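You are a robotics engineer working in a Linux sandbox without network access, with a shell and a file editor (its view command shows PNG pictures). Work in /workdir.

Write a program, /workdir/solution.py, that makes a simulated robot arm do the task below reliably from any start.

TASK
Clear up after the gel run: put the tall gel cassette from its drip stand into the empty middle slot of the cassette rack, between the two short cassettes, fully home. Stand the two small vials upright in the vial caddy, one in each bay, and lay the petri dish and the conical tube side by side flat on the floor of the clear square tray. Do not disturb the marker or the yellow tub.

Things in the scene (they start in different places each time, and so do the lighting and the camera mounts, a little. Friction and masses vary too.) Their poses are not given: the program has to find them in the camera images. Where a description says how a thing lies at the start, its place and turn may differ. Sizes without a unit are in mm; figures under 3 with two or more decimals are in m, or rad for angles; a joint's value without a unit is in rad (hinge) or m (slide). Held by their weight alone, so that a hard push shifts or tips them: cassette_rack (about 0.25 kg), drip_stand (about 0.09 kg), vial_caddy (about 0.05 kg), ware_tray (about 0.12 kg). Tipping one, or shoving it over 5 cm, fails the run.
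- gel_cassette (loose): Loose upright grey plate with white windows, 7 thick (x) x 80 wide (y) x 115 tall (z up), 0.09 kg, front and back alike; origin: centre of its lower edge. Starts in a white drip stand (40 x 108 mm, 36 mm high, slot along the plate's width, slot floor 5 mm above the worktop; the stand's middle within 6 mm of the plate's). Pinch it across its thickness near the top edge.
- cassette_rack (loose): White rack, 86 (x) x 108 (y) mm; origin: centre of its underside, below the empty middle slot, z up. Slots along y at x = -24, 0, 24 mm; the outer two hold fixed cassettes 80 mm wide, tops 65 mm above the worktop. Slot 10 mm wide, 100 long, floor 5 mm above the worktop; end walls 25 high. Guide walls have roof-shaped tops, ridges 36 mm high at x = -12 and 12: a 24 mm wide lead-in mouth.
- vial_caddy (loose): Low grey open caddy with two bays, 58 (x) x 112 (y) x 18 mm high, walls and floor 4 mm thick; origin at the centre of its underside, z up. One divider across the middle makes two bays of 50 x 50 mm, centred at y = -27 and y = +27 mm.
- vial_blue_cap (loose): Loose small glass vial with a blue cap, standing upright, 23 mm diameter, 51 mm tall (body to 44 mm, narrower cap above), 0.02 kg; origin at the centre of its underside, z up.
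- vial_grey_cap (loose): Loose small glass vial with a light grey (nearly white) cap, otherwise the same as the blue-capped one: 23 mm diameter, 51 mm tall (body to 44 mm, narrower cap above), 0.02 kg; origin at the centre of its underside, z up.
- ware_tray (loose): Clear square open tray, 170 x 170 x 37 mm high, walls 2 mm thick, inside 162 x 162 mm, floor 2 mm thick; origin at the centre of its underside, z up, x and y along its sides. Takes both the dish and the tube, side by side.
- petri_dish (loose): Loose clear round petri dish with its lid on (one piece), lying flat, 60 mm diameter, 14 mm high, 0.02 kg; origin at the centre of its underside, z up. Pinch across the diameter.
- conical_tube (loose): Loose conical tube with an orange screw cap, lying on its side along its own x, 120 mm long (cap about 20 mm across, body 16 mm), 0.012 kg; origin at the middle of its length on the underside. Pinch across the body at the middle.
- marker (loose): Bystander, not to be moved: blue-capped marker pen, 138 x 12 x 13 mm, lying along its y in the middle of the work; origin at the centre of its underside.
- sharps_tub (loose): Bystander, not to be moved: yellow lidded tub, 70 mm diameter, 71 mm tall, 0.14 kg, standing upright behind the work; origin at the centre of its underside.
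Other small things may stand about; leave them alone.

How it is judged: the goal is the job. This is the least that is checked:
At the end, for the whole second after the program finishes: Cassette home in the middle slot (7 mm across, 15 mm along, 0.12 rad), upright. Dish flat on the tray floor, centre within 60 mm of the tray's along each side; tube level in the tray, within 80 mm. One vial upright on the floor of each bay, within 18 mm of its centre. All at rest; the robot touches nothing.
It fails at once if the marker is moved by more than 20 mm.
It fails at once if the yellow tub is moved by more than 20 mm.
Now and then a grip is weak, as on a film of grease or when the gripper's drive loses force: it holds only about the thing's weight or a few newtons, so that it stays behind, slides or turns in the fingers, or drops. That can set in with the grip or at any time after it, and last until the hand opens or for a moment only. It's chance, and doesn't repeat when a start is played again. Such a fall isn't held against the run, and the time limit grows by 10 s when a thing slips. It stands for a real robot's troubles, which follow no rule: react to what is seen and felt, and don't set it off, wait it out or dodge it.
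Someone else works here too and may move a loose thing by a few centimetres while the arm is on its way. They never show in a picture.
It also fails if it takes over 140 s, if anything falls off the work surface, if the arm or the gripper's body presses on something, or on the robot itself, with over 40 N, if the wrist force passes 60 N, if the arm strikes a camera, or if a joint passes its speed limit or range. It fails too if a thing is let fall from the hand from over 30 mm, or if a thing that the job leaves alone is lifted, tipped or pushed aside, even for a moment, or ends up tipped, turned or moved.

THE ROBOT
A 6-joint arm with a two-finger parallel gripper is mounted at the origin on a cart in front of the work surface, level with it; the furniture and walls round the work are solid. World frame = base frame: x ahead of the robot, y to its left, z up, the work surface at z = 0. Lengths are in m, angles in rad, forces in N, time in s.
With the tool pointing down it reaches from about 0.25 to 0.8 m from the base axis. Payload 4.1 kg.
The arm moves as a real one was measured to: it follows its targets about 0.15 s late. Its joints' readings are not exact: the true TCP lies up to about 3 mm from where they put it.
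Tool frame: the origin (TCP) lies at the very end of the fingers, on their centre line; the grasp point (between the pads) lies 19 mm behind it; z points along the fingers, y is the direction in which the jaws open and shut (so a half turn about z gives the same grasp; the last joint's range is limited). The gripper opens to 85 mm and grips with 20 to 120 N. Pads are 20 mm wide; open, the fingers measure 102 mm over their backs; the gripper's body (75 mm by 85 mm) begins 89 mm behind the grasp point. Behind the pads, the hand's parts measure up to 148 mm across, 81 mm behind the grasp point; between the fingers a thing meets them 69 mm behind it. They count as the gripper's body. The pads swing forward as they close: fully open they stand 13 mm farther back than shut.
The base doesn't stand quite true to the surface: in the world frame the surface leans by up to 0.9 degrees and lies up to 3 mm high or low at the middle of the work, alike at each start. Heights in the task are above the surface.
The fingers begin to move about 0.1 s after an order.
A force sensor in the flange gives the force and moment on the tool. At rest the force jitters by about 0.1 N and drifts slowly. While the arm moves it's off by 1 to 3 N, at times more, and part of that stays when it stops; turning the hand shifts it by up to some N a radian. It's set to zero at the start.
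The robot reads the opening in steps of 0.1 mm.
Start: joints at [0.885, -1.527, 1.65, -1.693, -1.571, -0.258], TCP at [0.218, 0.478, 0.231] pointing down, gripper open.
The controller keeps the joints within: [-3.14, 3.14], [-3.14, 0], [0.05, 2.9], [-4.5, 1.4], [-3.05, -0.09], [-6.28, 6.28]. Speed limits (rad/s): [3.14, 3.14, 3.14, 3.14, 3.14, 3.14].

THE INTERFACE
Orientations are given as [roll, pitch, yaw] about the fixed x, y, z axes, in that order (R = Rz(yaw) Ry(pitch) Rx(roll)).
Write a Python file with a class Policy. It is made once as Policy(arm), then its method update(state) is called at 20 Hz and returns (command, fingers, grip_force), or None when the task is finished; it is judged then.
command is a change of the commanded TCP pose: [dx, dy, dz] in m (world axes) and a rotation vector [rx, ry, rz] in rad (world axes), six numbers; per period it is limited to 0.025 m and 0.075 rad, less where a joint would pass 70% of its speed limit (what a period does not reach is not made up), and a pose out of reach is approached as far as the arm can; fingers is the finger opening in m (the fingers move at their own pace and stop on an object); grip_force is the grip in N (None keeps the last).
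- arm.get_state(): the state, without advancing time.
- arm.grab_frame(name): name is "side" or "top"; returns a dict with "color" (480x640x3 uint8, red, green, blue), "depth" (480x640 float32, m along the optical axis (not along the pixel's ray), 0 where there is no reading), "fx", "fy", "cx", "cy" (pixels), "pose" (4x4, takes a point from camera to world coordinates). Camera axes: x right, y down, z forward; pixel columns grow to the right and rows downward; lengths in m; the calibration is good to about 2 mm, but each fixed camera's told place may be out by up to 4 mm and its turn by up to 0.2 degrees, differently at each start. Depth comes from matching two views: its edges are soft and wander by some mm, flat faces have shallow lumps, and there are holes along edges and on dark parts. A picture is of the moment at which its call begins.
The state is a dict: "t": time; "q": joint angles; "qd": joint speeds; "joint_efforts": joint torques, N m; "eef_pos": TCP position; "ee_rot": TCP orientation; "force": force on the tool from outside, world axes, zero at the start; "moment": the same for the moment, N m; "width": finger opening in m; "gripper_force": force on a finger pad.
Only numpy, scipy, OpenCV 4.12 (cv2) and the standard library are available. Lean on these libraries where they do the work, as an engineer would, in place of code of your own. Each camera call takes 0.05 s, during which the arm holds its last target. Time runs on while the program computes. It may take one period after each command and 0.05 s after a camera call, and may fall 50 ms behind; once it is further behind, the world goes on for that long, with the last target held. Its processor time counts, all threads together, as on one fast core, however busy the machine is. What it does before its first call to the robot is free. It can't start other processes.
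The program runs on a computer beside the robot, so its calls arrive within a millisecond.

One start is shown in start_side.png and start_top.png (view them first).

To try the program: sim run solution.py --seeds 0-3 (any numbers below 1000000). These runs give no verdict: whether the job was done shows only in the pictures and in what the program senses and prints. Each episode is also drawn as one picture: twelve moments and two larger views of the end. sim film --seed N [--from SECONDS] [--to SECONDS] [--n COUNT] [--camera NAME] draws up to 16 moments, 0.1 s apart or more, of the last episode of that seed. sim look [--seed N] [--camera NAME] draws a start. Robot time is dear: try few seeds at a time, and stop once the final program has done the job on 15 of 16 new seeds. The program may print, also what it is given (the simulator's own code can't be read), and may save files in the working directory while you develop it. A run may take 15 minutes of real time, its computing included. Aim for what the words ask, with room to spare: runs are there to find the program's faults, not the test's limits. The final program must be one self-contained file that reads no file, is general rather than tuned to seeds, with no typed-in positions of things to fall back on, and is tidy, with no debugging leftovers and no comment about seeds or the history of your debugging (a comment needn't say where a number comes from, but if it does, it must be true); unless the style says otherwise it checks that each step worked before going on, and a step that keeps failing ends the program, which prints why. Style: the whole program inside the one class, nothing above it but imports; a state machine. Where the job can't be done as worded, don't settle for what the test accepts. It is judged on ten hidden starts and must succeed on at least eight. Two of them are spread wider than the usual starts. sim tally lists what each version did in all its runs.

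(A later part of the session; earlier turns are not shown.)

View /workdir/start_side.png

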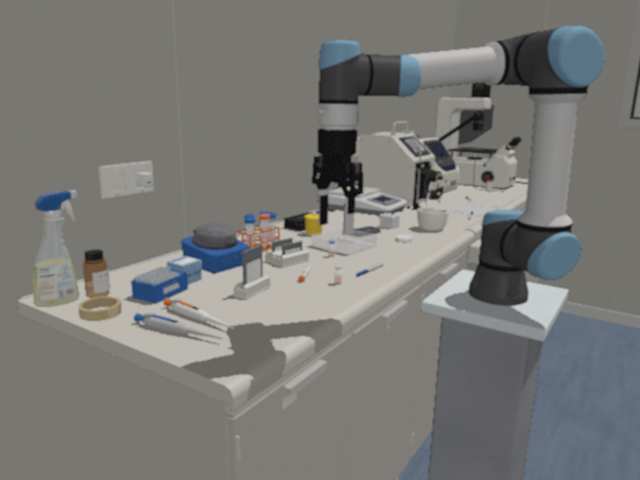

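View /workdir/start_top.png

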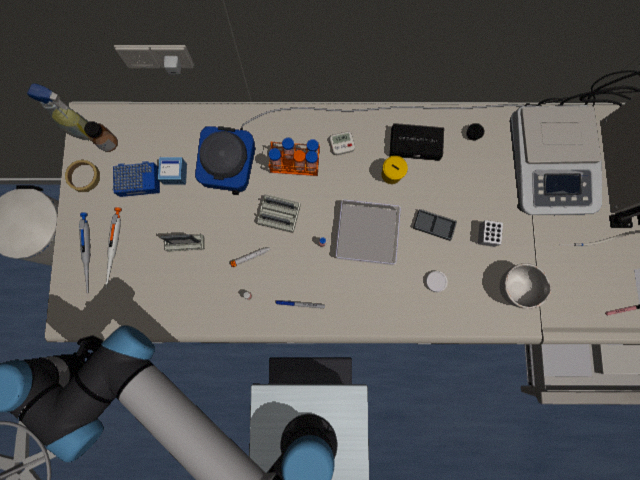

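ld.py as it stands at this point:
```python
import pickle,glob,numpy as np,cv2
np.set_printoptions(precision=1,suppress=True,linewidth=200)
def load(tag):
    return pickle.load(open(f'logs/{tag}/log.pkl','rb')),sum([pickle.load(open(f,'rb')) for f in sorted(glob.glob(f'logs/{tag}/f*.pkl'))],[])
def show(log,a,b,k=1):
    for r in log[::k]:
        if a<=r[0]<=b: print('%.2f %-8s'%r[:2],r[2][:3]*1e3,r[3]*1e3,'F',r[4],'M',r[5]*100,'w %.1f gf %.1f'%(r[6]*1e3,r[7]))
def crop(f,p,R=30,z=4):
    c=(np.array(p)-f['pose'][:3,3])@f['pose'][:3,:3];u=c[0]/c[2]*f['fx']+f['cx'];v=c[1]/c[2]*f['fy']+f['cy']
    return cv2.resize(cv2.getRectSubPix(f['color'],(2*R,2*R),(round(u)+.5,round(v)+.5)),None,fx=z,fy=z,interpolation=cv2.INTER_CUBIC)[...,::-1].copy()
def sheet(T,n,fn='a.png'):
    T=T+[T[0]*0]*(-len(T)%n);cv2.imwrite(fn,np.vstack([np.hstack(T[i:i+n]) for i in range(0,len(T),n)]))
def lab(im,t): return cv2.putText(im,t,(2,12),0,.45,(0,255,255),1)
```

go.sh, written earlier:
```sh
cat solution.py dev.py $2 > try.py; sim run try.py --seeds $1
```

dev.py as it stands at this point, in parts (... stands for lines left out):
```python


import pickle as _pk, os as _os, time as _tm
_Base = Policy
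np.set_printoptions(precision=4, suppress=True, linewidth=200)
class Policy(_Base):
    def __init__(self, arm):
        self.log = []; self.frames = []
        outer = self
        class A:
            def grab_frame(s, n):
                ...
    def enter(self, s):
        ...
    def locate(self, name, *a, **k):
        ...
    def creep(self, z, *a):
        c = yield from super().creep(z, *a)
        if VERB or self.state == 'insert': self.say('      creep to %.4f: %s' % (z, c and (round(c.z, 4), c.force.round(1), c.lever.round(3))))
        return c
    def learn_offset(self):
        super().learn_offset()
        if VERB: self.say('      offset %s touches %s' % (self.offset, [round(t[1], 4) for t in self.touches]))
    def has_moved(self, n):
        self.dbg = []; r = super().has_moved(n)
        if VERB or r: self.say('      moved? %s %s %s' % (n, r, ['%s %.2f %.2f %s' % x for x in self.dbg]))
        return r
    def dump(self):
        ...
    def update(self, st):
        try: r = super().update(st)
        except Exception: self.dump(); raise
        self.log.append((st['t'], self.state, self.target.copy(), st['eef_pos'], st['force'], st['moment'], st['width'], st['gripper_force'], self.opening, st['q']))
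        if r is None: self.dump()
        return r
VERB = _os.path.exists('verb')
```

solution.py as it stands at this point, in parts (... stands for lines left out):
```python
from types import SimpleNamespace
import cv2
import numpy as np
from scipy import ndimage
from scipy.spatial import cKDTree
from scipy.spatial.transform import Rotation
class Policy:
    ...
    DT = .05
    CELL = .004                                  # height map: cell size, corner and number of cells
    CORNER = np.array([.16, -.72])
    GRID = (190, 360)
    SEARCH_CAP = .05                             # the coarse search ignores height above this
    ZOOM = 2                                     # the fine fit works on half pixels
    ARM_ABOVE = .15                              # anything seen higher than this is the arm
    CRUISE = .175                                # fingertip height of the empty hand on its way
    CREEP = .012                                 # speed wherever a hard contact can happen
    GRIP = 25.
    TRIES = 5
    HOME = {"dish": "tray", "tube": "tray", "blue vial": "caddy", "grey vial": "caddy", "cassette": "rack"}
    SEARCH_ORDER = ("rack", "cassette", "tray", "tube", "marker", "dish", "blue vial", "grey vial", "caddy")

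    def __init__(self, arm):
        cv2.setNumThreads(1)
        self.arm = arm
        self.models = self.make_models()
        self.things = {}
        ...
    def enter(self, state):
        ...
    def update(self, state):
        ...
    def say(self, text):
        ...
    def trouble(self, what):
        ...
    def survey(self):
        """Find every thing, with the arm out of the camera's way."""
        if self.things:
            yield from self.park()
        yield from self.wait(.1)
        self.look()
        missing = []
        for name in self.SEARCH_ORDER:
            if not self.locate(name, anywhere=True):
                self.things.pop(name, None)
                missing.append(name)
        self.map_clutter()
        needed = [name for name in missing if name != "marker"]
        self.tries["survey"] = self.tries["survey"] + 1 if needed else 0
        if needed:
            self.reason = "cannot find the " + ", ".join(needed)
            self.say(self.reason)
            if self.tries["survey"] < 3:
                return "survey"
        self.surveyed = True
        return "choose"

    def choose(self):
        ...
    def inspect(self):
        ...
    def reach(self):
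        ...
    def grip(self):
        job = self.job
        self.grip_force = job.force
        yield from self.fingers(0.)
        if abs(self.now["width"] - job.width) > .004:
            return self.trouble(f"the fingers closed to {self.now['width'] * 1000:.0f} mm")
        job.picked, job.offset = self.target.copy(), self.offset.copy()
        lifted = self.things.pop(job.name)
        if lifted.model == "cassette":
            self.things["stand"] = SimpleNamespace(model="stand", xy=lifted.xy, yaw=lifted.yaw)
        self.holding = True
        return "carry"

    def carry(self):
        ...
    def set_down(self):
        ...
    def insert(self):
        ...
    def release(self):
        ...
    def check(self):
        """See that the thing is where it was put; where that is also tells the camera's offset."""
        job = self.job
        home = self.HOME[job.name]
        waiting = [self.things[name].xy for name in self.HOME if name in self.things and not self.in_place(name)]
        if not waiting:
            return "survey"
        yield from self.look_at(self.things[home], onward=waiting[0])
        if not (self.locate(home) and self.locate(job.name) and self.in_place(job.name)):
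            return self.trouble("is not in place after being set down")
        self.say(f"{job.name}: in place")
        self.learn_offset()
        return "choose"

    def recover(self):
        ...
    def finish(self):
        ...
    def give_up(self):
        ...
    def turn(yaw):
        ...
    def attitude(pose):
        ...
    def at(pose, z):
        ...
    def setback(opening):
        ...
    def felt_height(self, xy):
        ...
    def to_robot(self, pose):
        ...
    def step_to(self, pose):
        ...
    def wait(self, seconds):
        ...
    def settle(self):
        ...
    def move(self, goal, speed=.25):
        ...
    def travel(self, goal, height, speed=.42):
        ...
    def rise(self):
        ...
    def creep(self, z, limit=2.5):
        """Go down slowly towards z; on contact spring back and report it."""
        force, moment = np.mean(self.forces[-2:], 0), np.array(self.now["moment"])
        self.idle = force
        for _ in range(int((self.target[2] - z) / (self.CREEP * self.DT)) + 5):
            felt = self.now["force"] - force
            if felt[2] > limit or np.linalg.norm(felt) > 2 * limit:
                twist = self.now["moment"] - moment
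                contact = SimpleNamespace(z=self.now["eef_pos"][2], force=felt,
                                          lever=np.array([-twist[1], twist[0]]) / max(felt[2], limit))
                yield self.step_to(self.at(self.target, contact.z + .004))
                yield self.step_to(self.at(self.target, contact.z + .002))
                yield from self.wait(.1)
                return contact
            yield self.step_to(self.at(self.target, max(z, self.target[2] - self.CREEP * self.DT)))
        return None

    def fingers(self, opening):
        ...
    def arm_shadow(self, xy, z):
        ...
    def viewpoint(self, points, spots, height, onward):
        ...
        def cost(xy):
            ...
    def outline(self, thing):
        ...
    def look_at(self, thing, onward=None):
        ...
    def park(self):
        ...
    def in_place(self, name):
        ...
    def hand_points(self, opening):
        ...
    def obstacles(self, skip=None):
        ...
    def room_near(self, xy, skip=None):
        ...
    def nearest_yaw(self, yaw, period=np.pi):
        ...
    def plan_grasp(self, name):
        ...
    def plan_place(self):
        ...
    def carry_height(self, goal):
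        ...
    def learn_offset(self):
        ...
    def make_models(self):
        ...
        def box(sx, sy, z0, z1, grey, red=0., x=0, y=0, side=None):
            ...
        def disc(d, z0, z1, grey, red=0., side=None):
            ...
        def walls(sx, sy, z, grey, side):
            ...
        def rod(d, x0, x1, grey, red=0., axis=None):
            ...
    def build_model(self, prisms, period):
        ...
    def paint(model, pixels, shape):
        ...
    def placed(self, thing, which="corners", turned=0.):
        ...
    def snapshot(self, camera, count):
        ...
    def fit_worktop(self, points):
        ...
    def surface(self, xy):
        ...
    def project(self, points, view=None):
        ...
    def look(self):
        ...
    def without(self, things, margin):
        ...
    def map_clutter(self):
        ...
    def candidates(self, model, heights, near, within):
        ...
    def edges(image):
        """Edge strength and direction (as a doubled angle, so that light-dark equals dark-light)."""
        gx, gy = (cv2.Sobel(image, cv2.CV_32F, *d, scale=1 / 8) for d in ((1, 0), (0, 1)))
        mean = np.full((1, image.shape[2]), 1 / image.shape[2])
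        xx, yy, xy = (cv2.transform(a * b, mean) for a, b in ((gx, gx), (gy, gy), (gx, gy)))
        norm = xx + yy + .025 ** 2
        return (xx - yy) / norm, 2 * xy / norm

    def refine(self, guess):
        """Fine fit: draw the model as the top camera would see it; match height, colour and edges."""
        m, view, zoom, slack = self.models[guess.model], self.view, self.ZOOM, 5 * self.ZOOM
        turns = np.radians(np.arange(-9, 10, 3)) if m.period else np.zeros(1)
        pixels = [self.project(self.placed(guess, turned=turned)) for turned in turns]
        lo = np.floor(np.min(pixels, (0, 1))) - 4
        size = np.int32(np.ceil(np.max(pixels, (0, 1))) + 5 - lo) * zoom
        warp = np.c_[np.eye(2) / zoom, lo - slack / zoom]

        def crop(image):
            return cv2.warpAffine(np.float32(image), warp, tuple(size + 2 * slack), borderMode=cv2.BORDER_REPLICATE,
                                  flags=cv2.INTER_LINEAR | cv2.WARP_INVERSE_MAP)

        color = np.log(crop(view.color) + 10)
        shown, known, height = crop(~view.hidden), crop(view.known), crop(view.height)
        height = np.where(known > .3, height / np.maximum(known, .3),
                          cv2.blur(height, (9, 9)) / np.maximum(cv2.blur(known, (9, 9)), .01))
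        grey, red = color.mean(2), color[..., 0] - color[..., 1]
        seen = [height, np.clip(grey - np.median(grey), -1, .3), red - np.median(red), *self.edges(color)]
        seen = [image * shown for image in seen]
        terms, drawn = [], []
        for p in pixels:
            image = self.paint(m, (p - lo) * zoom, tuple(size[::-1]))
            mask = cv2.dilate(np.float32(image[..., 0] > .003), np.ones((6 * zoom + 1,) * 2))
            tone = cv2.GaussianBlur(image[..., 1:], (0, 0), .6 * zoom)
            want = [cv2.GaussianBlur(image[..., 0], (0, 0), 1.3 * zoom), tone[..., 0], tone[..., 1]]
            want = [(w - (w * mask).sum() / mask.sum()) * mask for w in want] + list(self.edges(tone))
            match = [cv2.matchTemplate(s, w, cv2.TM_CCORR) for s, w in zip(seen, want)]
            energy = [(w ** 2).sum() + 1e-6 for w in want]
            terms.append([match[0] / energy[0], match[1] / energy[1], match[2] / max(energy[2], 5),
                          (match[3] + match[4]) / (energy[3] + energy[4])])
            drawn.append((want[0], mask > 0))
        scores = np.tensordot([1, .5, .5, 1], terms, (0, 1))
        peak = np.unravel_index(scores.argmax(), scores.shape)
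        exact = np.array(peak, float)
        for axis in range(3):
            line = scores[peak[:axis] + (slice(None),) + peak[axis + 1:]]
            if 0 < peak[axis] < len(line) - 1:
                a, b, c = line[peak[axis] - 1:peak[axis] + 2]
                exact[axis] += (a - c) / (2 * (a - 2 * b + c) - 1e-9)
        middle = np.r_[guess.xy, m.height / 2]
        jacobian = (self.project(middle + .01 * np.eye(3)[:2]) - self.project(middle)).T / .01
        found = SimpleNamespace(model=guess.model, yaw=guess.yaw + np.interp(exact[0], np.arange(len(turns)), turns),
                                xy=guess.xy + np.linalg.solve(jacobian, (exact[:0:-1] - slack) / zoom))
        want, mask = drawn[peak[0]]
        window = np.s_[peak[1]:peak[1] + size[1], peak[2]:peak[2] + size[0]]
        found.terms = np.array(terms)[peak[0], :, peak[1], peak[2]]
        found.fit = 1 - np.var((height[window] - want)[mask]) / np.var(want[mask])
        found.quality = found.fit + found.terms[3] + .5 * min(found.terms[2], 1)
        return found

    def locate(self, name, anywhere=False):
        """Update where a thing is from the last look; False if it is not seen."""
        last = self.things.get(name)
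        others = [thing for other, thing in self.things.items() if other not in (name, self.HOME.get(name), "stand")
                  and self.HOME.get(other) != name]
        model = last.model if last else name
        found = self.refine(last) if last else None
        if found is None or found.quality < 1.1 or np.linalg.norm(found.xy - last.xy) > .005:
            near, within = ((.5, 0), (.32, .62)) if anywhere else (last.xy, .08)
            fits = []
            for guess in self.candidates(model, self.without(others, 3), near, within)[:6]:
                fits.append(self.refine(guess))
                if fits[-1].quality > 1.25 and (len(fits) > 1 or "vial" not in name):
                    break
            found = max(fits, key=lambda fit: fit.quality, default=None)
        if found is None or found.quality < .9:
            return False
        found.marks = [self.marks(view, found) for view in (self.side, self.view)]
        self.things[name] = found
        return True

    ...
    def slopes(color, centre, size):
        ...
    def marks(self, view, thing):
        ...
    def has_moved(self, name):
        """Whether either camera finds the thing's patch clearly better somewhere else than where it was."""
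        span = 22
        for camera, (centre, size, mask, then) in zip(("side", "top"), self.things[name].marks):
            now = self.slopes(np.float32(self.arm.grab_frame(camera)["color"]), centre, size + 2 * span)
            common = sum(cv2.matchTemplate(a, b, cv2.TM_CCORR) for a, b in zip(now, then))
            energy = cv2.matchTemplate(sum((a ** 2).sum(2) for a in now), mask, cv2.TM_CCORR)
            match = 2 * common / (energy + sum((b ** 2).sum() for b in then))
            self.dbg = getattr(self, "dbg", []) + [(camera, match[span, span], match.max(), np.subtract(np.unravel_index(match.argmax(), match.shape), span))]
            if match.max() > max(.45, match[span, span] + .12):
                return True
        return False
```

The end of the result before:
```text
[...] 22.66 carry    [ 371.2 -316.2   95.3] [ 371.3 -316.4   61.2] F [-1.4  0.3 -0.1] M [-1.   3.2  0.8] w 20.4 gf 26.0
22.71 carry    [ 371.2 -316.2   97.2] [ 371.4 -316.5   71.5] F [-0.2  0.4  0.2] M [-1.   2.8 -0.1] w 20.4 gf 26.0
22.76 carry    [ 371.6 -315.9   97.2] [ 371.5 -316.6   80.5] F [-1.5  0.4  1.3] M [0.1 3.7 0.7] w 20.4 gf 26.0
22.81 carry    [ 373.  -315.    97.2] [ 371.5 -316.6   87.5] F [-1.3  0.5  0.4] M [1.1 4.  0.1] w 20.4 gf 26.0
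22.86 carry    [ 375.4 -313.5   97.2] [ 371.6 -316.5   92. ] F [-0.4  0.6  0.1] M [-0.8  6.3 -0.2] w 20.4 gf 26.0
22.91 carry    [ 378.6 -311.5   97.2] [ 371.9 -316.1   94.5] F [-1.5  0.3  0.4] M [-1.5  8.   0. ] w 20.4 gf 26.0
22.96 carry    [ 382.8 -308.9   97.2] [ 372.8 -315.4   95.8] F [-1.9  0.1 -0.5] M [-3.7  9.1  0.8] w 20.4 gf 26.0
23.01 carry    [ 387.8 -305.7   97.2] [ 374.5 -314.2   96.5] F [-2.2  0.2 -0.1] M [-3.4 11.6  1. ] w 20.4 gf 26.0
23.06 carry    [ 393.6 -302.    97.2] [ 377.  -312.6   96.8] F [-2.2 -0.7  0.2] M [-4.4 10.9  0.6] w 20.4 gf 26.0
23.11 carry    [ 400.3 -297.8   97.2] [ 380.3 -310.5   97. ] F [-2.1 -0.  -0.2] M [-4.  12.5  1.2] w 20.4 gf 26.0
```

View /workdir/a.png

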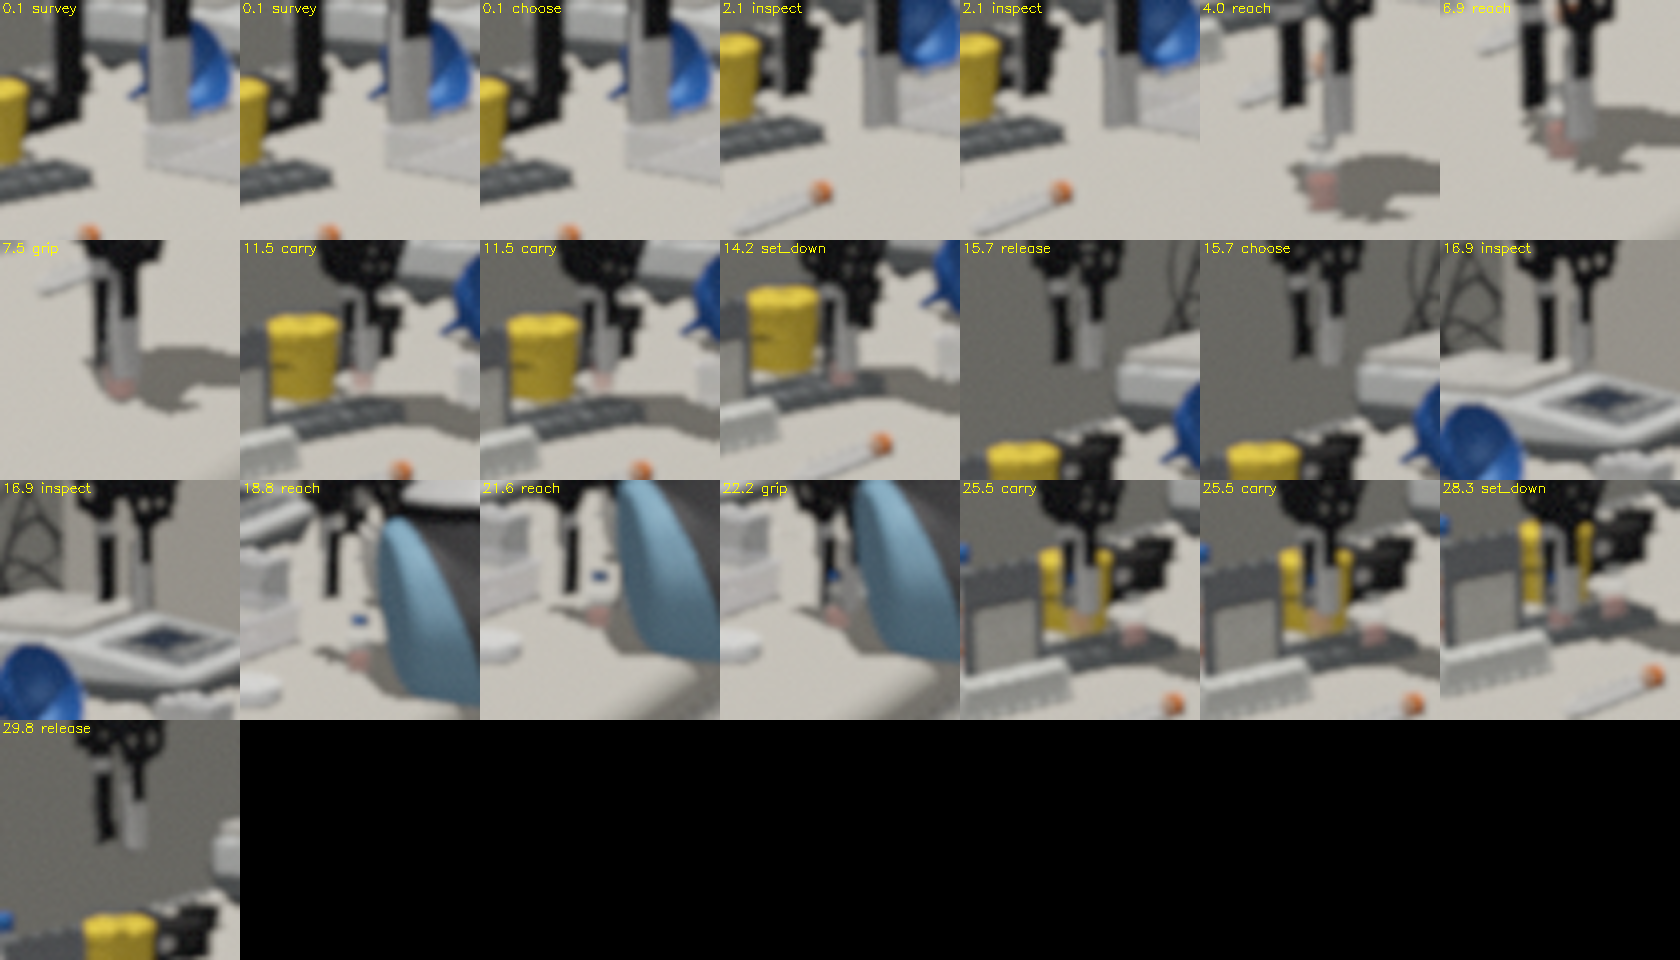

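```bash
cd /workdir; python3 - <<'E'
s=open('solution.py').read()
def R(a,b,n=1):
    global s
    assert s.count(a)>=1,a
    s=s.replace(a,b)
R('''        if abs(self.now["width"] - job.width) > .004:
            return self.trouble(f"the fingers closed to {self.now['width'] * 1000:.0f} mm")
''','''        width = self.now["width"]
        if not -.006 < width - job.width < .003:
            yield from self.fingers(job.opening)
            return self.trouble(f"the fingers closed to {width * 1000:.0f} mm")
''')
R('''        yield from self.fingers(0.)
''','''        for opening in np.arange(min(job.opening, job.width + .016), job.width - .002, -.003):
            while self.now["width"] > opening + .016:
                self.opening = opening
                yield np.zeros(6)
            self.opening = opening
            yield np.zeros(6)
        yield from self.fingers(0.)
''')
R('''        if not (self.locate(home) and self.locate(job.name) and self.in_place(job.name)):''','''        if not (self.locate(job.name) and self.locate(home) and self.in_place(job.name)):''')
R('''    def refine(self, guess):''','''    def refine(self, guess, ignore=()):''')
R('''        shown, known, height = crop(~view.hidden), crop(view.known), crop(view.height)
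''','''        shown, known, height = crop(~view.hidden), crop(view.known), crop(view.height)
        counts = np.ones_like(shown)
        for other in ignore:
            hull = cv2.convexHull(np.int32((self.project(self.placed(other)) - lo) * zoom + slack))
            cv2.polylines(cv2.fillConvexPoly(counts, hull, 0), [hull], True, 0, 4 * zoom)
''')
R("seen = [image * shown for image in seen]","seen = [image * shown * counts for image in seen]")
R("        found.terms = np.array","        mask &= counts[window] > 0\n        found.terms = np.array")
R("found.fit = 1 - np.var((height[window] - want)[mask]) / np.var(want[mask])","found.fit = 1 - np.var((height[window] - want)[mask]) / np.var(want[mask]) if mask.sum() > 30 else -1.")
R('''        others = [thing for other, thing in self.things.items() if other not in (name, self.HOME.get(name), "stand")
                  and self.HOME.get(other) != name]
        model = last.model if last else name
        found = self.refine(last) if last else None
''','''        others = [thing for other, thing in self.things.items() if other not in (name, self.HOME.get(name), "stand")]
        contents = [thing for other, thing in self.things.items() if self.HOME.get(other) == name]
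        model = last.model if last else name
        if name == "rack" and any(thing.model == "racked cassette" for thing in contents):
            model, contents, others = "racked cassette", [], []
        if name == "rack" and last:
            last.model = model
        found = self.refine(last, contents) if last else None
''')
R("fits.append(self.refine(guess))","fits.append(self.refine(guess, contents))")
R('''            self.dbg = getattr''','''            shift = abs(np.array(np.unravel_index(match.argmax(), match.shape)) - span).max()
            self.dbg = getattr''')
R("if match.max() > max(.45, match[span, span] + .12):","if shift > 1 and match.max() > max(.45, match[span, span] + .12):")
R('''SEARCH_ORDER = ("rack", "cassette",''','''SEARCH_ORDER = ("rack", "cassette",''')
R('''        for name in self.SEARCH_ORDER:''','''        for name in self.SEARCH_ORDER:''')
R('''                twist = self.now["moment"] - moment
''','''                arm = self.attitude(self.target).apply((0, 0, self.FLANGE)) - (0, 0, self.job.hang * self.holding)
                twist = self.now["moment"] - moment - np.cross(arm, felt)
''')
R("    GRIP = 25.\n","    GRIP = 25.\n    FLANGE = .208\n")
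open('solution.py','w').write(s)
d=open('dev.py').read()
d=d.replace("        r = super().update(st)","        r = super().update(st)")
d=d.replace("        self.log.append(","""        if self.holding:
            g = (round(st['width']*1e3, 1), round(st['gripper_force']))
            if getattr(self, 'g0', None) is None: self.g0 = g
            if abs(g[0]-self.g0[0]) > .6 or abs(g[1]-self.g0[1]) > 5: self.say('   !! grip %s -> %s in %s' % (self.g0, g, self.state)); self.g0 = g
        else: self.g0 = None
        self.log.append(""")
d=d.replace("if VERB or r: self.say('      moved?","if 1: self.say('      moved?").replace("if VERB or self.state == 'insert': self.say('      creep to %.4f: %s' % (z, c and (round(c.z, 4),","if VERB or self.holding: self.say('      creep: %s' % (c and (round(float(c.z-z-.008)*1e3, 1),").replace("c.lever.round(3))))","c.lever.round(3)),))")
d=d.replace("        if VERB: self.say('      offset %s touches %s' % (self.offset, [round(t[1], 4) for t in self.touches]))","        self.say('      offset %s touches %s placed-err %s' % (self.offset*1e3, np.array([t[1] for t in self.touches])*1e3, (self.things[self.job.name].xy-self.job.place.thing.xy)*1e3))")
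d=d.replace("precision=4","precision=3")
open('dev.py','w').write(d)
E
rm verb; bash go.sh 1-4 | cut -c1-170
```

```text
seed 1: ran (82.07 s, 1.27 s of it while the program computed)
  peaks (forces smoothed over 0.04 s; joint_speed as a share of its limit): {'wrist_N': 15.4, 'joint_speed': 0.55}
  printed:
       4.8 s        moved? dish False ['side 0.79 0.79 [0 0]', 'top -0.03 0.33 [-17 -13]']
      10.0 s        moved? tray False ['side 0.64 0.64 [0 0]', 'top 0.30 0.30 [0 0]']
      12.0 s        creep: (1.3, array([-0.5,  0.3,  4. ]), array([-0.04 ,  0.008]))
      15.1 s  dish: in place
      15.1 s        offset [-1.546  0.069] touches [4.017] placed-err [-1.778  0.964]
      19.1 s        moved? tube False ['side 0.86 0.87 [-1  0]', 'top 0.17 0.19 [-14   1]']
      25.1 s        moved? tray False ['side 0.73 0.73 [0 0]', 'top 0.33 0.33 [0 0]']
      27.2 s        creep: (0.3, array([-3.6,  1.3, 12.7]), array([-0.016,  0.01 ]))
      30.0 s  tube: in place
      30.0 s        offset [-1.546  0.069] touches [4.017 5.433] placed-err [1.213 5.997]
      33.0 s        moved? blue vial False ['side 0.68 0.68 [0 0]', 'top 0.02 0.28 [0 3]']
      39.9 s        moved? caddy False ['side 0.80 0.80 [0 0]', 'top 0.17 0.20 [-8 -2]']
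      42.5 s        creep: (0.8, array([-0.9,  1.6,  8.1]), array([-0.021,  0.006]))
      46.1 s  blue vial: in place
      46.1 s        offset [-2.053  2.667] touches [4.017 5.433] placed-err [-1.848  2.975]
      48.9 s        moved? grey vial False ['side 0.73 0.73 [0 0]', 'top 0.20 0.31 [17 14]']
      57.4 s        moved? caddy False ['side 0.85 0.85 [0 0]', 'top 0.50 0.50 [0 0]']
      59.9 s        creep: (1.3, array([-0.4,  0.5,  4.7]), array([-0.005, -0.006]))
      63.5 s  grey vial: in place
      63.5 s        offset [-2.888  2.868] touches [4.017 5.433] placed-err [-1.754 -4.587]
      65.8 s        moved? cassette False ['side 0.91 0.91 [0 0]', 'top -0.00 0.11 [-21 -11]']
      70.9 s        moved? rack False ['side 0.61 0.61 [0 0]', 'top 0.21 0.21 [0 0]']
      77.0 s        creep: (0.3, array([-1.2,  1.7, 10.4]), array([-0.012, -0.004]))
      80.7 s  done: everything is in place
    tag 0.352_1.332
seed 2: ran (84.78 s, 1.12 s of it while the program computed)
  peaks (forces smoothed over 0.04 s; joint_speed as a share of its limit): {'wrist_N': 26.82, 'joint_speed': 0.5}; upsets: ['cassette_rack was moved 19 mm at 4.5 s']
  printed:
       5.3 s        moved? dish False ['side 0.44 0.51 [ 1 -1]', 'top 0.07 0.29 [-19  17]']
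      14.1 s        moved? tray False ['side 0.64 0.64 [0 0]', 'top 0.09 0.11 [0 3]']
      16.2 s        creep: (0.1, array([-2.1, -1.3,  8.1]), array([-0.033, -0.012]))
      19.2 s  dish: in place
      19.2 s        offset [3.957 0.818] touches [-0.189] placed-err [ 5.088 -0.849]
      23.0 s        moved? tube False ['side 0.69 0.69 [0 0]', 'top 0.18 0.18 [-21  21]']
      28.9 s        moved? tray False ['side 0.74 0.74 [0 0]', 'top 0.12 0.12 [0 0]']
      30.9 s        creep: (0.1, array([-1.7, -0.5,  5. ]), array([-0.008, -0.006]))
      33.9 s  tube: in place
      33.9 s        offset [3.957 0.818] touches [-0.189 -0.466] placed-err [ 1.17 -0.81]
      36.9 s        moved? blue vial False ['side 0.89 0.89 [0 0]', 'top 0.25 0.27 [-4 18]']
      43.2 s        moved? caddy False ['side 0.85 0.85 [0 0]', 'top -0.08 0.23 [-15  -5]']
      45.8 s        creep: (0.4, array([-1.8,  1. ,  9. ]), array([-0.012,  0.008]))
      48.4 s  blue vial: in place
      48.4 s        offset [ 4.263 -1.547] touches [-0.189 -0.466] placed-err [ 0.493 -3.093]
      51.1 s        moved? grey vial False ['side 0.63 0.63 [0 0]', 'top -0.02 0.30 [18 11]']
      56.0 s        moved? caddy False ['side 0.85 0.85 [0 0]', 'top 0.44 0.44 [0 0]']
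      58.6 s        creep: (0.1, array([0.3, 0.1, 3. ]), array([-0.052,  0.009]))
      61.2 s  grey vial: in place
      61.2 s        offset [ 4.539 -1.579] touches [-0.189 -0.466] placed-err [ 0.95 -0.62]
      63.7 s        moved? cassette False ['side 0.85 0.85 [0 0]', 'top 0.11 0.20 [ 22 -21]']
      69.5 s        moved? rack True ['side 0.05 0.64 [-1 -3]']
      69.5 s  rack: has been moved
      70.8 s        loc rack [ 0.548 -0.291] yaw 3.5 d [16.5 -8.5] q 1.75 fit 0.94
      72.2 s        moved? rack False ['side 0.86 0.86 [0 0]', 'top 0.25 0.25 [0 0]']
      76.3 s        creep: (24.5, array([0.8, 0.5, 4.5]), array([ 0.038, -0.009]))
      77.2 s        creep: (25.0, array([-1.3,  0.1,  2.7]), array([-0.083,  0.009]))
      80.1 s        creep: (0.8, array([-0.8, -0.1,  2.6]), array([0.07, 0.07]))
      83.4 s  done: everything is in place
    tag 0.336_1.359
seed 3: ran (83.56 s, 1.61 s of it while the program computed)
  peaks (forces smoothed over 0.04 s; joint_speed as a share of its limit): {'wrist_N': 21.63, 'joint_speed': 0.5}; upsets: ['cassette_rack was moved 25 mm at 2.0 s']
  printed:
       4.7 s        moved? dish False ['side 0.20 0.38 [2 5]', 'top 0.04 0.28 [-21 -13]']
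       9.9 s        moved? tray False ['side 0.53 0.53 [0 0]', 'top 0.22 0.22 [0 0]']
      12.0 s        creep: (0.3, array([-4.4,  0.8, 15.4]), array([-0.055,  0.002]))
      14.9 s  dish: in place
      14.9 s        offset [ 0.676 -1.4  ] touches [4.538] placed-err [ 0.124 -1.63 ]
      18.3 s        moved? tube False ['side 0.18 0.40 [2 0]', 'top -0.04 0.14 [-21  -9]']
      24.3 s        moved? tray False ['side 0.59 0.59 [0 0]', 'top 0.27 0.27 [0 0]']
      26.4 s        creep: (0.2, array([-3.6,  0.4, 11.9]), array([-0.023,  0.005]))
      29.1 s  tube: in place
      29.1 s        offset [ 0.676 -1.4  ] touches [4.538 3.505] placed-err [-0.609 -1.872]
      32.5 s        moved? blue vial False ['side 0.78 0.78 [0 0]', 'top -0.16 0.31 [-9 22]']
      37.1 s        moved? caddy False ['side 0.79 0.79 [0 0]', 'top 0.09 0.12 [-14  -1]']
      39.7 s        creep: (0.3, array([-1.7,  0.5,  7.6]), array([-0.008,  0.009]))
      43.1 s  blue vial: in place
      43.1 s        offset [ 0.951 -3.065] touches [4.538 3.505] placed-err [ 1.399 -1.531]
      46.0 s        moved? grey vial False ['side -0.02 0.34 [17  4]', 'top -0.05 0.33 [-13  11]']
      53.3 s        moved? caddy False ['side 0.86 0.86 [0 0]', 'top 0.37 0.37 [0 0]']
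      55.9 s        creep: (-0.4, array([-1.8,  0.2,  7.6]), array([-0.009,  0.021]))
      58.5 s  grey vial: in place
      58.5 s        offset [ 1.22  -3.357] touches [4.538 3.505] placed-err [ 1.33  -3.188]
      61.0 s        moved? cassette False ['side 0.79 0.79 [0 0]', 'top 0.20 0.20 [0 0]']
      69.3 s        moved? rack True ['side 0.21 0.83 [ 4 -3]']
      69.3 s  rack: has been moved
      70.9 s        loc rack [0.536 0.459] yaw 3.4 d [-12.9  21.5] q 1.67 fit 0.89
      72.7 s        moved? rack False ['side 0.78 0.78 [0 0]', 'top 0.06 0.12 [  8 -13]']
      78.7 s        creep: (1.2, array([-0.8, -2.6,  8.5]), array([0.017, 0.012]))
      82.3 s  done: everything is in place
    tag 0.352_1.354
seed 4: ran (83.32 s, 1.37 s of it while the program computed)
  peaks (forces smoothed over 0.04 s; joint_speed as a share of its limit): {'wrist_N': 19.39, 'joint_speed': 0.54}
  printed:
       5.4 s        moved? dish False ['side 0.47 0.47 [0 0]', 'top 0.06 0.15 [-8 10]']
      12.8 s        moved? tray False ['side 0.63 0.63 [0 0]', 'top 0.11 0.11 [0 0]']
      14.8 s        creep: (1.0, array([-1.7, -1. , 10.2]), array([-0.044, -0.001]))
      17.7 s  dish: in place
      17.7 s        offset [-1.851  1.12 ] touches [5.749] placed-err [-1.408  2.54 ]
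      21.2 s        moved? tube False ['side 0.72 0.72 [0 0]', 'top 0.08 0.18 [  5 -12]']
      26.9 s        moved? tray False ['side 0.75 0.75 [0 0]', 'top 0.14 0.14 [0 0]']
      28.9 s        creep: (0.8, array([-1.7, -0.8,  8.3]), array([-0.038,  0.003]))
      32.5 s  tube: in place
      32.5 s        offset [-1.851  1.12 ] touches [5.749 5.875] placed-err [-0.618 -0.344]
      35.3 s        moved? blue vial False ['side 0.72 0.72 [0 0]', 'top -0.06 0.32 [-20  12]']
      41.1 s        moved? caddy False ['side 0.88 0.88 [0 0]', 'top 0.15 0.15 [0 0]']
      43.7 s        creep: (0.2, array([-0.6,  0.9,  7.7]), array([-0.021,  0.004]))
      46.6 s  blue vial: in place
      46.6 s        offset [-2.993 -1.894] touches [5.749 5.875] placed-err [-1.991 -4.57 ]
      50.3 s        moved? grey vial False ['side 0.62 0.62 [0 0]', 'top 0.00 0.31 [17 14]']
      57.0 s        moved? caddy False ['side 0.89 0.89 [0 0]', 'top 0.35 0.35 [0 0]']
      59.6 s        creep: (0.7, array([-0.7, -0.2,  2.1]), array([0.041, 0.055]))
      62.1 s  grey vial: in place
      62.1 s        offset [-3.673 -1.09 ] touches [5.749 5.875] placed-err [-2.737  0.333]
      65.0 s        moved? cassette False ['side 0.80 0.80 [0 0]', 'top 0.52 0.52 [0 0]']
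      71.8 s        moved? rack False ['side 0.84 0.84 [0 0]', 'top 0.17 0.18 [-18   3]']
      78.0 s        creep: (-0.7, array([-1.8, -1.2, 12.3]), array([-0.01 ,  0.005]))
      82.0 s  done: everything is in place
    tag 0.353_1.329
seed 1 drawn, picture: /workdir/pics/film_49_1.png
seed 2 drawn, picture: /workdir/pics/film_49_2.png
seed 3 drawn, picture: /workdir/pics/film_49_3.png
seed 4 drawn, picture: /workdir/pics/film_49_4.png
4 run
```

```bash
cd /workdir; python3 - <<'E'
from ld import *
log,fr=load('0.336_1.359')
show(log,75.9,80.3)
T=[]
for t,s,n,f in fr:
    if t>63: T.append(lab(crop(f,(.548,-.291,.05),40,3),'%.1f %s'%(t,s)))
sheet(T,7)
E
```

View /workdir/a.png

View /workdir/pics/film_49_2.png

```text
75.91 insert   [ 543.6 -289.4  111.8] [ 543.6 -289.4  114.1] F [ 0.4  0.4 -0.2] M [-0.6  0.3  0.6] w 5.8 gf 27.1
75.96 insert   [ 543.6 -289.4  111.2] [ 543.6 -289.4  113.5] F [0.5 0.2 0.3] M [-1.1 -6.7  0.8] w 5.8 gf 27.1
76.01 insert   [ 543.6 -289.4  110.6] [ 543.7 -289.4  113. ] F [0.9 0.6 1.4] M [  0.1 -30.4   2.6] w 5.8 gf 27.1
76.06 insert   [ 543.6 -289.4  110. ] [ 543.8 -289.4  112.5] F [1.5 0.8 2.2] M [  2.1 -53.3   5.3] w 5.8 gf 27.1
76.11 insert   [ 543.6 -289.4  116.1] [ 544.  -289.5  112.1] F [1.  1.3 4.6] M [ 11.2 -42.4   5.4] w 5.8 gf 27.4
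76.16 insert   [ 543.6 -289.4  114.1] [ 543.9 -289.4  111.5] F [ 0.7  0.7 -0.7] M [ -4.2 -17.8   2.8] w 5.8 gf 27.0
76.21 insert   [ 543.6 -289.4  114.1] [ 543.5 -289.2  111.7] F [ 0.2  1.1 -1.4] M [  1.2 -13.3   3.5] w 5.8 gf 27.0
76.26 insert   [ 543.6 -289.4  114.1] [ 543.6 -289.4  112.9] F [ 0.3  0.7 -0.5] M [-1.8 -0.5  0.8] w 5.8 gf 27.1
76.31 insert   [ 544.6 -289.3  114.4] [ 543.7 -289.4  113.6] F [ 0.3  0.8 -0.6] M [-2.1  1.   1.3] w 5.8 gf 27.1
76.36 insert   [ 546.6 -289.2  114.9] [ 543.6 -289.4  113.8] F [-0.   0.7 -1.1] M [-0.7  2.9  1.3] w 5.8 gf 27.1
76.41 insert   [ 547.6 -289.2  115.1] [ 543.8 -289.4  114. ] F [ 0.   0.7 -0.7] M [-1.6  5.7  1.4] w 5.8 gf 27.1
76.46 insert   [ 547.6 -289.2  115.1] [ 544.5 -289.3  114.2] F [ 0.   0.5 -1.1] M [-2.   3.8  0.7] w 5.8 gf 27.1
76.51 insert   [ 547.6 -289.2  115.1] [ 545.5 -289.3  114.5] F [-0.   0.7 -0.9] M [-1.5 -0.1  0.9] w 5.8 gf 27.1
76.56 insert   [ 547.6 -289.2  115.1] [ 546.4 -289.2  114.7] F [ 0.   1.1 -0.8] M [-1.1 -1.3  1.2] w 5.8 gf 27.1
76.61 insert   [ 547.6 -289.2  115.1] [ 547.  -289.2  114.8] F [-0.1  0.7 -0.5] M [-1.8 -1.1  0.7] w 5.8 gf 27.1
76.66 insert   [ 547.6 -289.2  114.5] [ 547.3 -289.2  114.9] F [-0.1  0.5 -0.5] M [-0.6  0.2  0.9] w 5.8 gf 27.1
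76.71 insert   [ 547.6 -289.2  113.9] [ 547.4 -289.1  115. ] F [-0.1  0.9 -1.1] M [-1.1  0.9  0.7] w 5.8 gf 27.1
76.76 insert   [ 547.6 -289.2  113.3] [ 547.5 -289.1  114.9] F [-0.1  0.9 -0.8] M [-0.7  1.6  0.7] w 5.8 gf 27.1
76.81 insert   [ 547.6 -289.2  112.7] [ 547.6 -289.1  114.6] F [-0.5  0.9 -0.9] M [-1.1  1.   0.9] w 5.8 gf 27.1
76.86 insert   [ 547.6 -289.2  112.1] [ 547.6 -289.1  114.2] F [-0.2  0.9 -0.8] M [-1.5  0.6  1.4] w 5.8 gf 27.1
76.91 insert   [ 547.6 -289.2  111.5] [ 547.6 -289.1  113.6] F [-0.   0.8 -1. ] M [-1.8  0.9  1.2] w 5.8 gf 27.1
76.96 insert   [ 547.6 -289.2  110.9] [ 547.6 -289.1  113.1] F [-0.9  0.8  0.6] M [ 0.7 27.2  2.9] w 5.8 gf 27.3
77.01 insert   [ 547.6 -289.2  116.6] [ 547.5 -289.2  112.6] F [-1.4  0.7  2.2] M [ 3.5 60.2  4.6] w 5.8 gf 27.4
77.06 insert   [ 547.6 -289.2  114.6] [ 547.5 -289.3  112.2] F [-2.   0.4  5.1] M [-1.4 87.3  7.6] w 5.8 gf 27.7
77.11 insert   [ 547.6 -289.2  114.6] [ 547.4 -289.2  112.6] F [-0.4  0.3 -1.1] M [-5.8 10.1  0.5] w 5.8 gf 27.1
77.16 insert   [ 547.6 -289.2  114.6] [ 547.6 -289.1  113.7] F [ 0.4  0.5 -0.4] M [-0.8  0.2  1.6] w 5.8 gf 27.0
77.21 insert   [ 546.1 -289.3  115.1] [ 547.6 -289.2  114.2] F [ 0.4  0.7 -0.9] M [-1.1  0.4 -0. ] w 5.8 gf 27.0
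77.26 insert   [ 544.6 -289.3  115.6] [ 547.6 -289.2  114.4] F [ 0.6  0.3 -0.7] M [-1.6 -0.7  1.2] w 5.8 gf 27.0
77.31 insert   [ 544.6 -289.3  115.6] [ 547.3 -289.2  114.5] F [ 0.8  0.7 -0.8] M [-0.8 -2.4 -0.1] w 5.8 gf 27.0
77.36 insert   [ 544.6 -289.3  115.6] [ 546.5 -289.2  114.8] F [ 0.4  1.  -0.9] M [-0.4  0.1  1.5] w 5.8 gf 27.0
77.41 insert   [ 544.6 -289.3  115.6] [ 545.8 -289.2  115.1] F [ 0.5  0.8 -0.6] M [-1.2  2.9  0.9] w 5.8 gf 27.0
77.46 insert   [ 544.6 -289.3  115. ] [ 545.2 -289.3  115.3] F [ 0.4  0.8 -0.9] M [-1.4  3.2  1. ] w 5.8 gf 27.0
77.51 insert   [ 544.6 -289.3  114.4] [ 544.9 -289.3  115.4] F [ 0.8  0.9 -0.8] M [-1.   2.1  1. ] w 5.8 gf 27.0
77.56 insert   [ 544.6 -289.3  113.8] [ 544.8 -289.3  115.4] F [ 0.7  0.8 -0.5] M [-1.2  1.5  1.7] w 5.8 gf 27.0
77.61 insert   [ 544.6 -289.3  113.2] [ 544.7 -289.3  115.1] F [ 0.7  0.7 -0.6] M [-1.8  2.3  0.9] w 5.8 gf 27.0
77.66 insert   [ 544.6 -289.3  112.6] [ 544.7 -289.3  114.7] F [ 0.9  0.9 -0.5] M [-1.3  1.4  1.5] w 5.8 gf 27.0
77.71 insert   [ 544.6 -289.3  112. ] [ 544.6 -289.3  114.2] F [ 0.8  0.5 -0.7] M [-1.3  0.8  0.7] w 5.8 gf 27.0
77.76 insert   [ 544.6 -289.3  111.4] [ 544.6 -289.3  113.6] F [ 0.7  0.9 -0.5] M [-1.6  0.4  0.8] w 5.8 gf 27.0
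77.81 insert   [ 544.6 -289.3  110.8] [ 544.6 -289.3  113. ] F [ 0.5  0.9 -0.6] M [-2.6  1.9  0.9] w 5.8 gf 27.0
77.86 insert   [ 544.6 -289.3  110.2] [ 544.6 -289.3  112.4] F [ 0.4  0.9 -1. ] M [-1.7  0.5  2.1] w 5.8 gf 27.0
77.91 insert   [ 544.6 -289.3  109.6] [ 544.6 -289.3  111.8] F [ 0.2  0.9 -0.6] M [-1.7 -0.3  1.1] w 5.8 gf 27.0
77.96 insert   [ 544.6 -289.3  109. ] [ 544.6 -289.3  111.3] F [ 0.3  1.  -1. ] M [-2.   1.1  1.2] w 5.8 gf 27.0
78.01 insert   [ 544.6 -289.3  108.4] [ 544.6 -289.3  110.6] F [ 0.2  0.9 -1.1] M [-1.1  0.7  0.9] w 5.8 gf 27.0
78.06 insert   [ 544.6 -289.3  107.8] [ 544.6 -289.3  110. ] F [ 0.7  0.7 -1.2] M [-1.7  0.7  1.5] w 5.8 gf 27.0
78.11 insert   [ 544.6 -289.3  107.2] [ 544.6 -289.3  109.4] F [ 0.2  0.7 -0.9] M [-1.4  0.9  0.7] w 5.8 gf 27.0
78.16 insert   [ 544.6 -289.3  106.6] [ 544.6 -289.3  108.9] F [ 0.2  0.6 -0.4] M [-1.4  0.6  0.5] w 5.8 gf 27.0
78.21 insert   [ 544.6 -289.3  106. ] [ 544.6 -289.3  108.2] F [ 0.4  0.4 -0.7] M [-0.4  1.5  1.2] w 5.8 gf 27.0
78.26 insert   [ 544.6 -289.3  105.4] [ 544.6 -289.3  107.6] F [ 0.4  0.7 -0.5] M [-0.9  1.8  0.8] w 5.8 gf 27.0
78.31 insert   [ 544.6 -289.3  104.8] [ 544.6 -289.3  107. ] F [ 0.4  0.7 -0.5] M [-0.9  0.7  1.2] w 5.8 gf 27.0
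78.36 insert   [ 544.6 -289.3  104.2] [ 544.6 -289.3  106.4] F [ 0.5  0.7 -0.6] M [-1.3  1.3  1. ] w 5.8 gf 27.0
78.41 insert   [ 544.6 -289.3  103.6] [ 544.6 -289.3  105.8] F [ 0.6  0.6 -0.8] M [-1.3  1.3  0.8] w 5.8 gf 27.0
78.46 insert   [ 544.6 -289.3  103. ] [ 544.6 -289.3  105.2] F [ 0.8  0.8 -0.7] M [-0.9  1.2  1.2] w 5.8 gf 27.0
78.51 insert   [ 544.6 -289.3  102.4] [ 544.6 -289.3  104.6] F [ 0.3  0.5 -0.8] M [-1.8  1.   0.7] w 5.8 gf 27.0
78.56 insert   [ 544.6 -289.3  101.8] [ 544.6 -289.3  104. ] F [ 0.2  0.3 -0.5] M [-1.1  1.2  0.5] w 5.8 gf 27.0
78.61 insert   [ 544.6 -289.3  101.2] [ 544.6 -289.3  103.4] F [ 0.3  0.4 -0.4] M [-1.4  1.2  1.4] w 5.8 gf 27.0
78.66 insert   [ 544.6 -289.3  100.6] [ 544.6 -289.3  102.8] F [ 0.3  0.5 -0.6] M [-1.7  0.9  0.9] w 5.8 gf 27.0
78.71 insert   [ 544.6 -289.3  100. ] [ 544.6 -289.3  102.2] F [ 0.2  0.7 -0.2] M [-0.8  0.2  1.1] w 5.8 gf 27.0
78.76 insert   [ 544.6 -289.3   99.4] [ 544.6 -289.3  101.6] F [ 0.6  1.  -0.4] M [-0.9  0.3  0.2] w 5.8 gf 27.0
78.81 insert   [ 544.6 -289.3   98.8] [ 544.6 -289.3  101. ] F [ 0.3  1.1 -0.3] M [-1.2 -0.4  1.8] w 5.8 gf 27.0
78.86 insert   [ 544.6 -289.3   98.2] [ 544.6 -289.3  100.4] F [ 0.2  1.  -0.1] M [-2.   0.5  1.8] w 5.8 gf 27.0
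78.91 insert   [ 544.6 -289.3   97.6] [ 544.6 -289.3   99.8] F [ 0.4  1.1 -0.3] M [-2.2 -0.3  1.9] w 5.8 gf 27.0
78.96 insert   [ 544.6 -289.3   97. ] [ 544.6 -289.3   99.2] F [0.3 1.2 0.1] M [-1.6  0.2  1.3] w 5.8 gf 27.0
79.01 insert   [ 544.6 -289.3   96.4] [ 544.6 -289.3   98.6] F [ 0.3  0.8 -0.2] M [-1.8  0.3  1.7] w 5.8 gf 27.0
79.06 insert   [ 544.6 -289.3   95.8] [ 544.6 -289.3   98. ] F [ 0.2  0.6 -0.1] M [-1.2  0.4  1.3] w 5.8 gf 27.0
79.11 insert   [ 544.6 -289.3   95.2] [ 544.6 -289.3   97.5] F [ 0.3  0.5 -0.2] M [-1.8  0.4  1.4] w 5.8 gf 27.0
79.16 insert   [ 544.6 -289.3   94.6] [ 544.6 -289.3   96.9] F [ 0.2  0.8 -0.2] M [-1.4 -0.2  1.7] w 5.8 gf 27.0
79.21 insert   [ 544.6 -289.3   94. ] [ 544.6 -289.3   96.3] F [ 0.2  1.  -0.7] M [-2.2 -0.6  1. ] w 5.8 gf 27.0
79.26 insert   [ 544.6 -289.3   93.4] [ 544.6 -289.3   95.6] F [ 0.5  1.1 -0.5] M [-2.1 -0.2  1.6] w 5.8 gf 27.0
79.31 insert   [ 544.6 -289.3   92.8] [ 544.6 -289.3   95. ] F [0.3 0.7 0. ] M [-1.4  1.3  1.1] w 5.8 gf 27.0
79.36 insert   [ 544.6 -289.3   92.2] [ 544.6 -289.3   94.5] F [ 0.2  0.8 -0.4] M [-0.7 -0.3  0.9] w 5.8 gf 27.0
79.41 insert   [ 544.6 -289.3   91.6] [ 544.6 -289.3   93.8] F [ 0.3  0.6 -0.5] M [-1.7 -0.2  0.7] w 5.8 gf 27.0
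79.46 insert   [ 544.6 -289.3   91. ] [ 544.6 -289.3   93.2] F [ 0.3  1.1 -0.4] M [-1.3  0.9  0.7] w 5.8 gf 27.0
79.51 insert   [ 544.6 -289.3   90.4] [ 544.6 -289.3   92.6] F [ 0.   1.  -0.7] M [-1.   0.8  2. ] w 5.8 gf 27.0
79.56 insert   [ 544.6 -289.3   89.8] [ 544.6 -289.3   92.1] F [ 0.2  1.1 -0.2] M [-0.5 -0.   1.5] w 5.8 gf 27.0
79.61 insert   [ 544.6 -289.3   89.2] [ 544.6 -289.3   91.4] F [ 0.1  1.  -0.6] M [-1.5  0.6  1.4] w 5.8 gf 27.0
79.66 insert   [ 544.6 -289.3   88.6] [ 544.6 -289.3   90.8] F [ 0.2  1.  -0.6] M [-1.9  0.6  0.8] w 5.8 gf 27.0
79.71 insert   [ 544.6 -289.3   88. ] [ 544.6 -289.3   90.2] F [ 0.6  1.  -0.6] M [-1.3  0.7  0.7] w 5.8 gf 27.0
79.76 insert   [ 544.6 -289.3   87.4] [ 544.6 -289.3   89.6] F [-0.   0.7 -0.4] M [-1.2  0.9  0.6] w 5.8 gf 27.0
79.81 insert   [ 544.6 -289.3   86.8] [ 544.6 -289.3   89.1] F [ 0.4  0.8 -0.3] M [-1.5  0.5  0.2] w 5.8 gf 27.0
79.86 insert   [ 544.6 -289.3   92.5] [ 544.6 -289.3   88.5] F [-0.4  0.8  1.9] M [15.3  8.1  2. ] w 5.8 gf 27.3
79.91 insert   [ 544.6 -289.3   90.5] [ 544.8 -289.3   88.3] F [-0.7  3.1  9.3] M [84.7 39.4 -0.2] w 5.8 gf 28.2
79.96 insert   [ 544.6 -289.3   90.5] [ 544.6 -289.3   88.7] F [-0.5  0.4 -1.6] M [-2.4  6.3  1. ] w 5.8 gf 27.1
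80.01 insert   [ 544.6 -289.3   90.5] [ 544.6 -289.3   89.6] F [ 0.6  0.7 -0.7] M [-1.9  0.5  1.4] w 5.8 gf 27.1
80.06 insert   [ 544.6 -289.3   89.7] [ 544.7 -289.3   90.1] F [ 0.5  0.6 -1. ] M [-2.5  1.4  1.4] w 5.8 gf 27.1
80.11 insert   [ 544.6 -289.3   89. ] [ 544.6 -289.3   90.2] F [ 0.3  1.1 -0.6] M [-1.6  1.5  1.7] w 5.8 gf 27.1
80.16 release  [ 544.6 -289.3   89. ] [ 544.6 -289.3   90.2] F [ 0.   0.9 -0.9] M [-1.   1.8  1.5] w 5.8 gf 27.1
80.21 release  [ 544.6 -289.3   89. ] [ 544.6 -289.3   89.8] F [ 0.2  0.9 -0.9] M [-1.5  0.6  0.9] w 5.8 gf 27.1
80.26 release  [ 544.6 -289.3   89. ] [ 544.6 -289.3   89.4] F [ 0.1  0.5 -0.8] M [-0.9  0.6  1.8] w 5.8 gf 27.1
```

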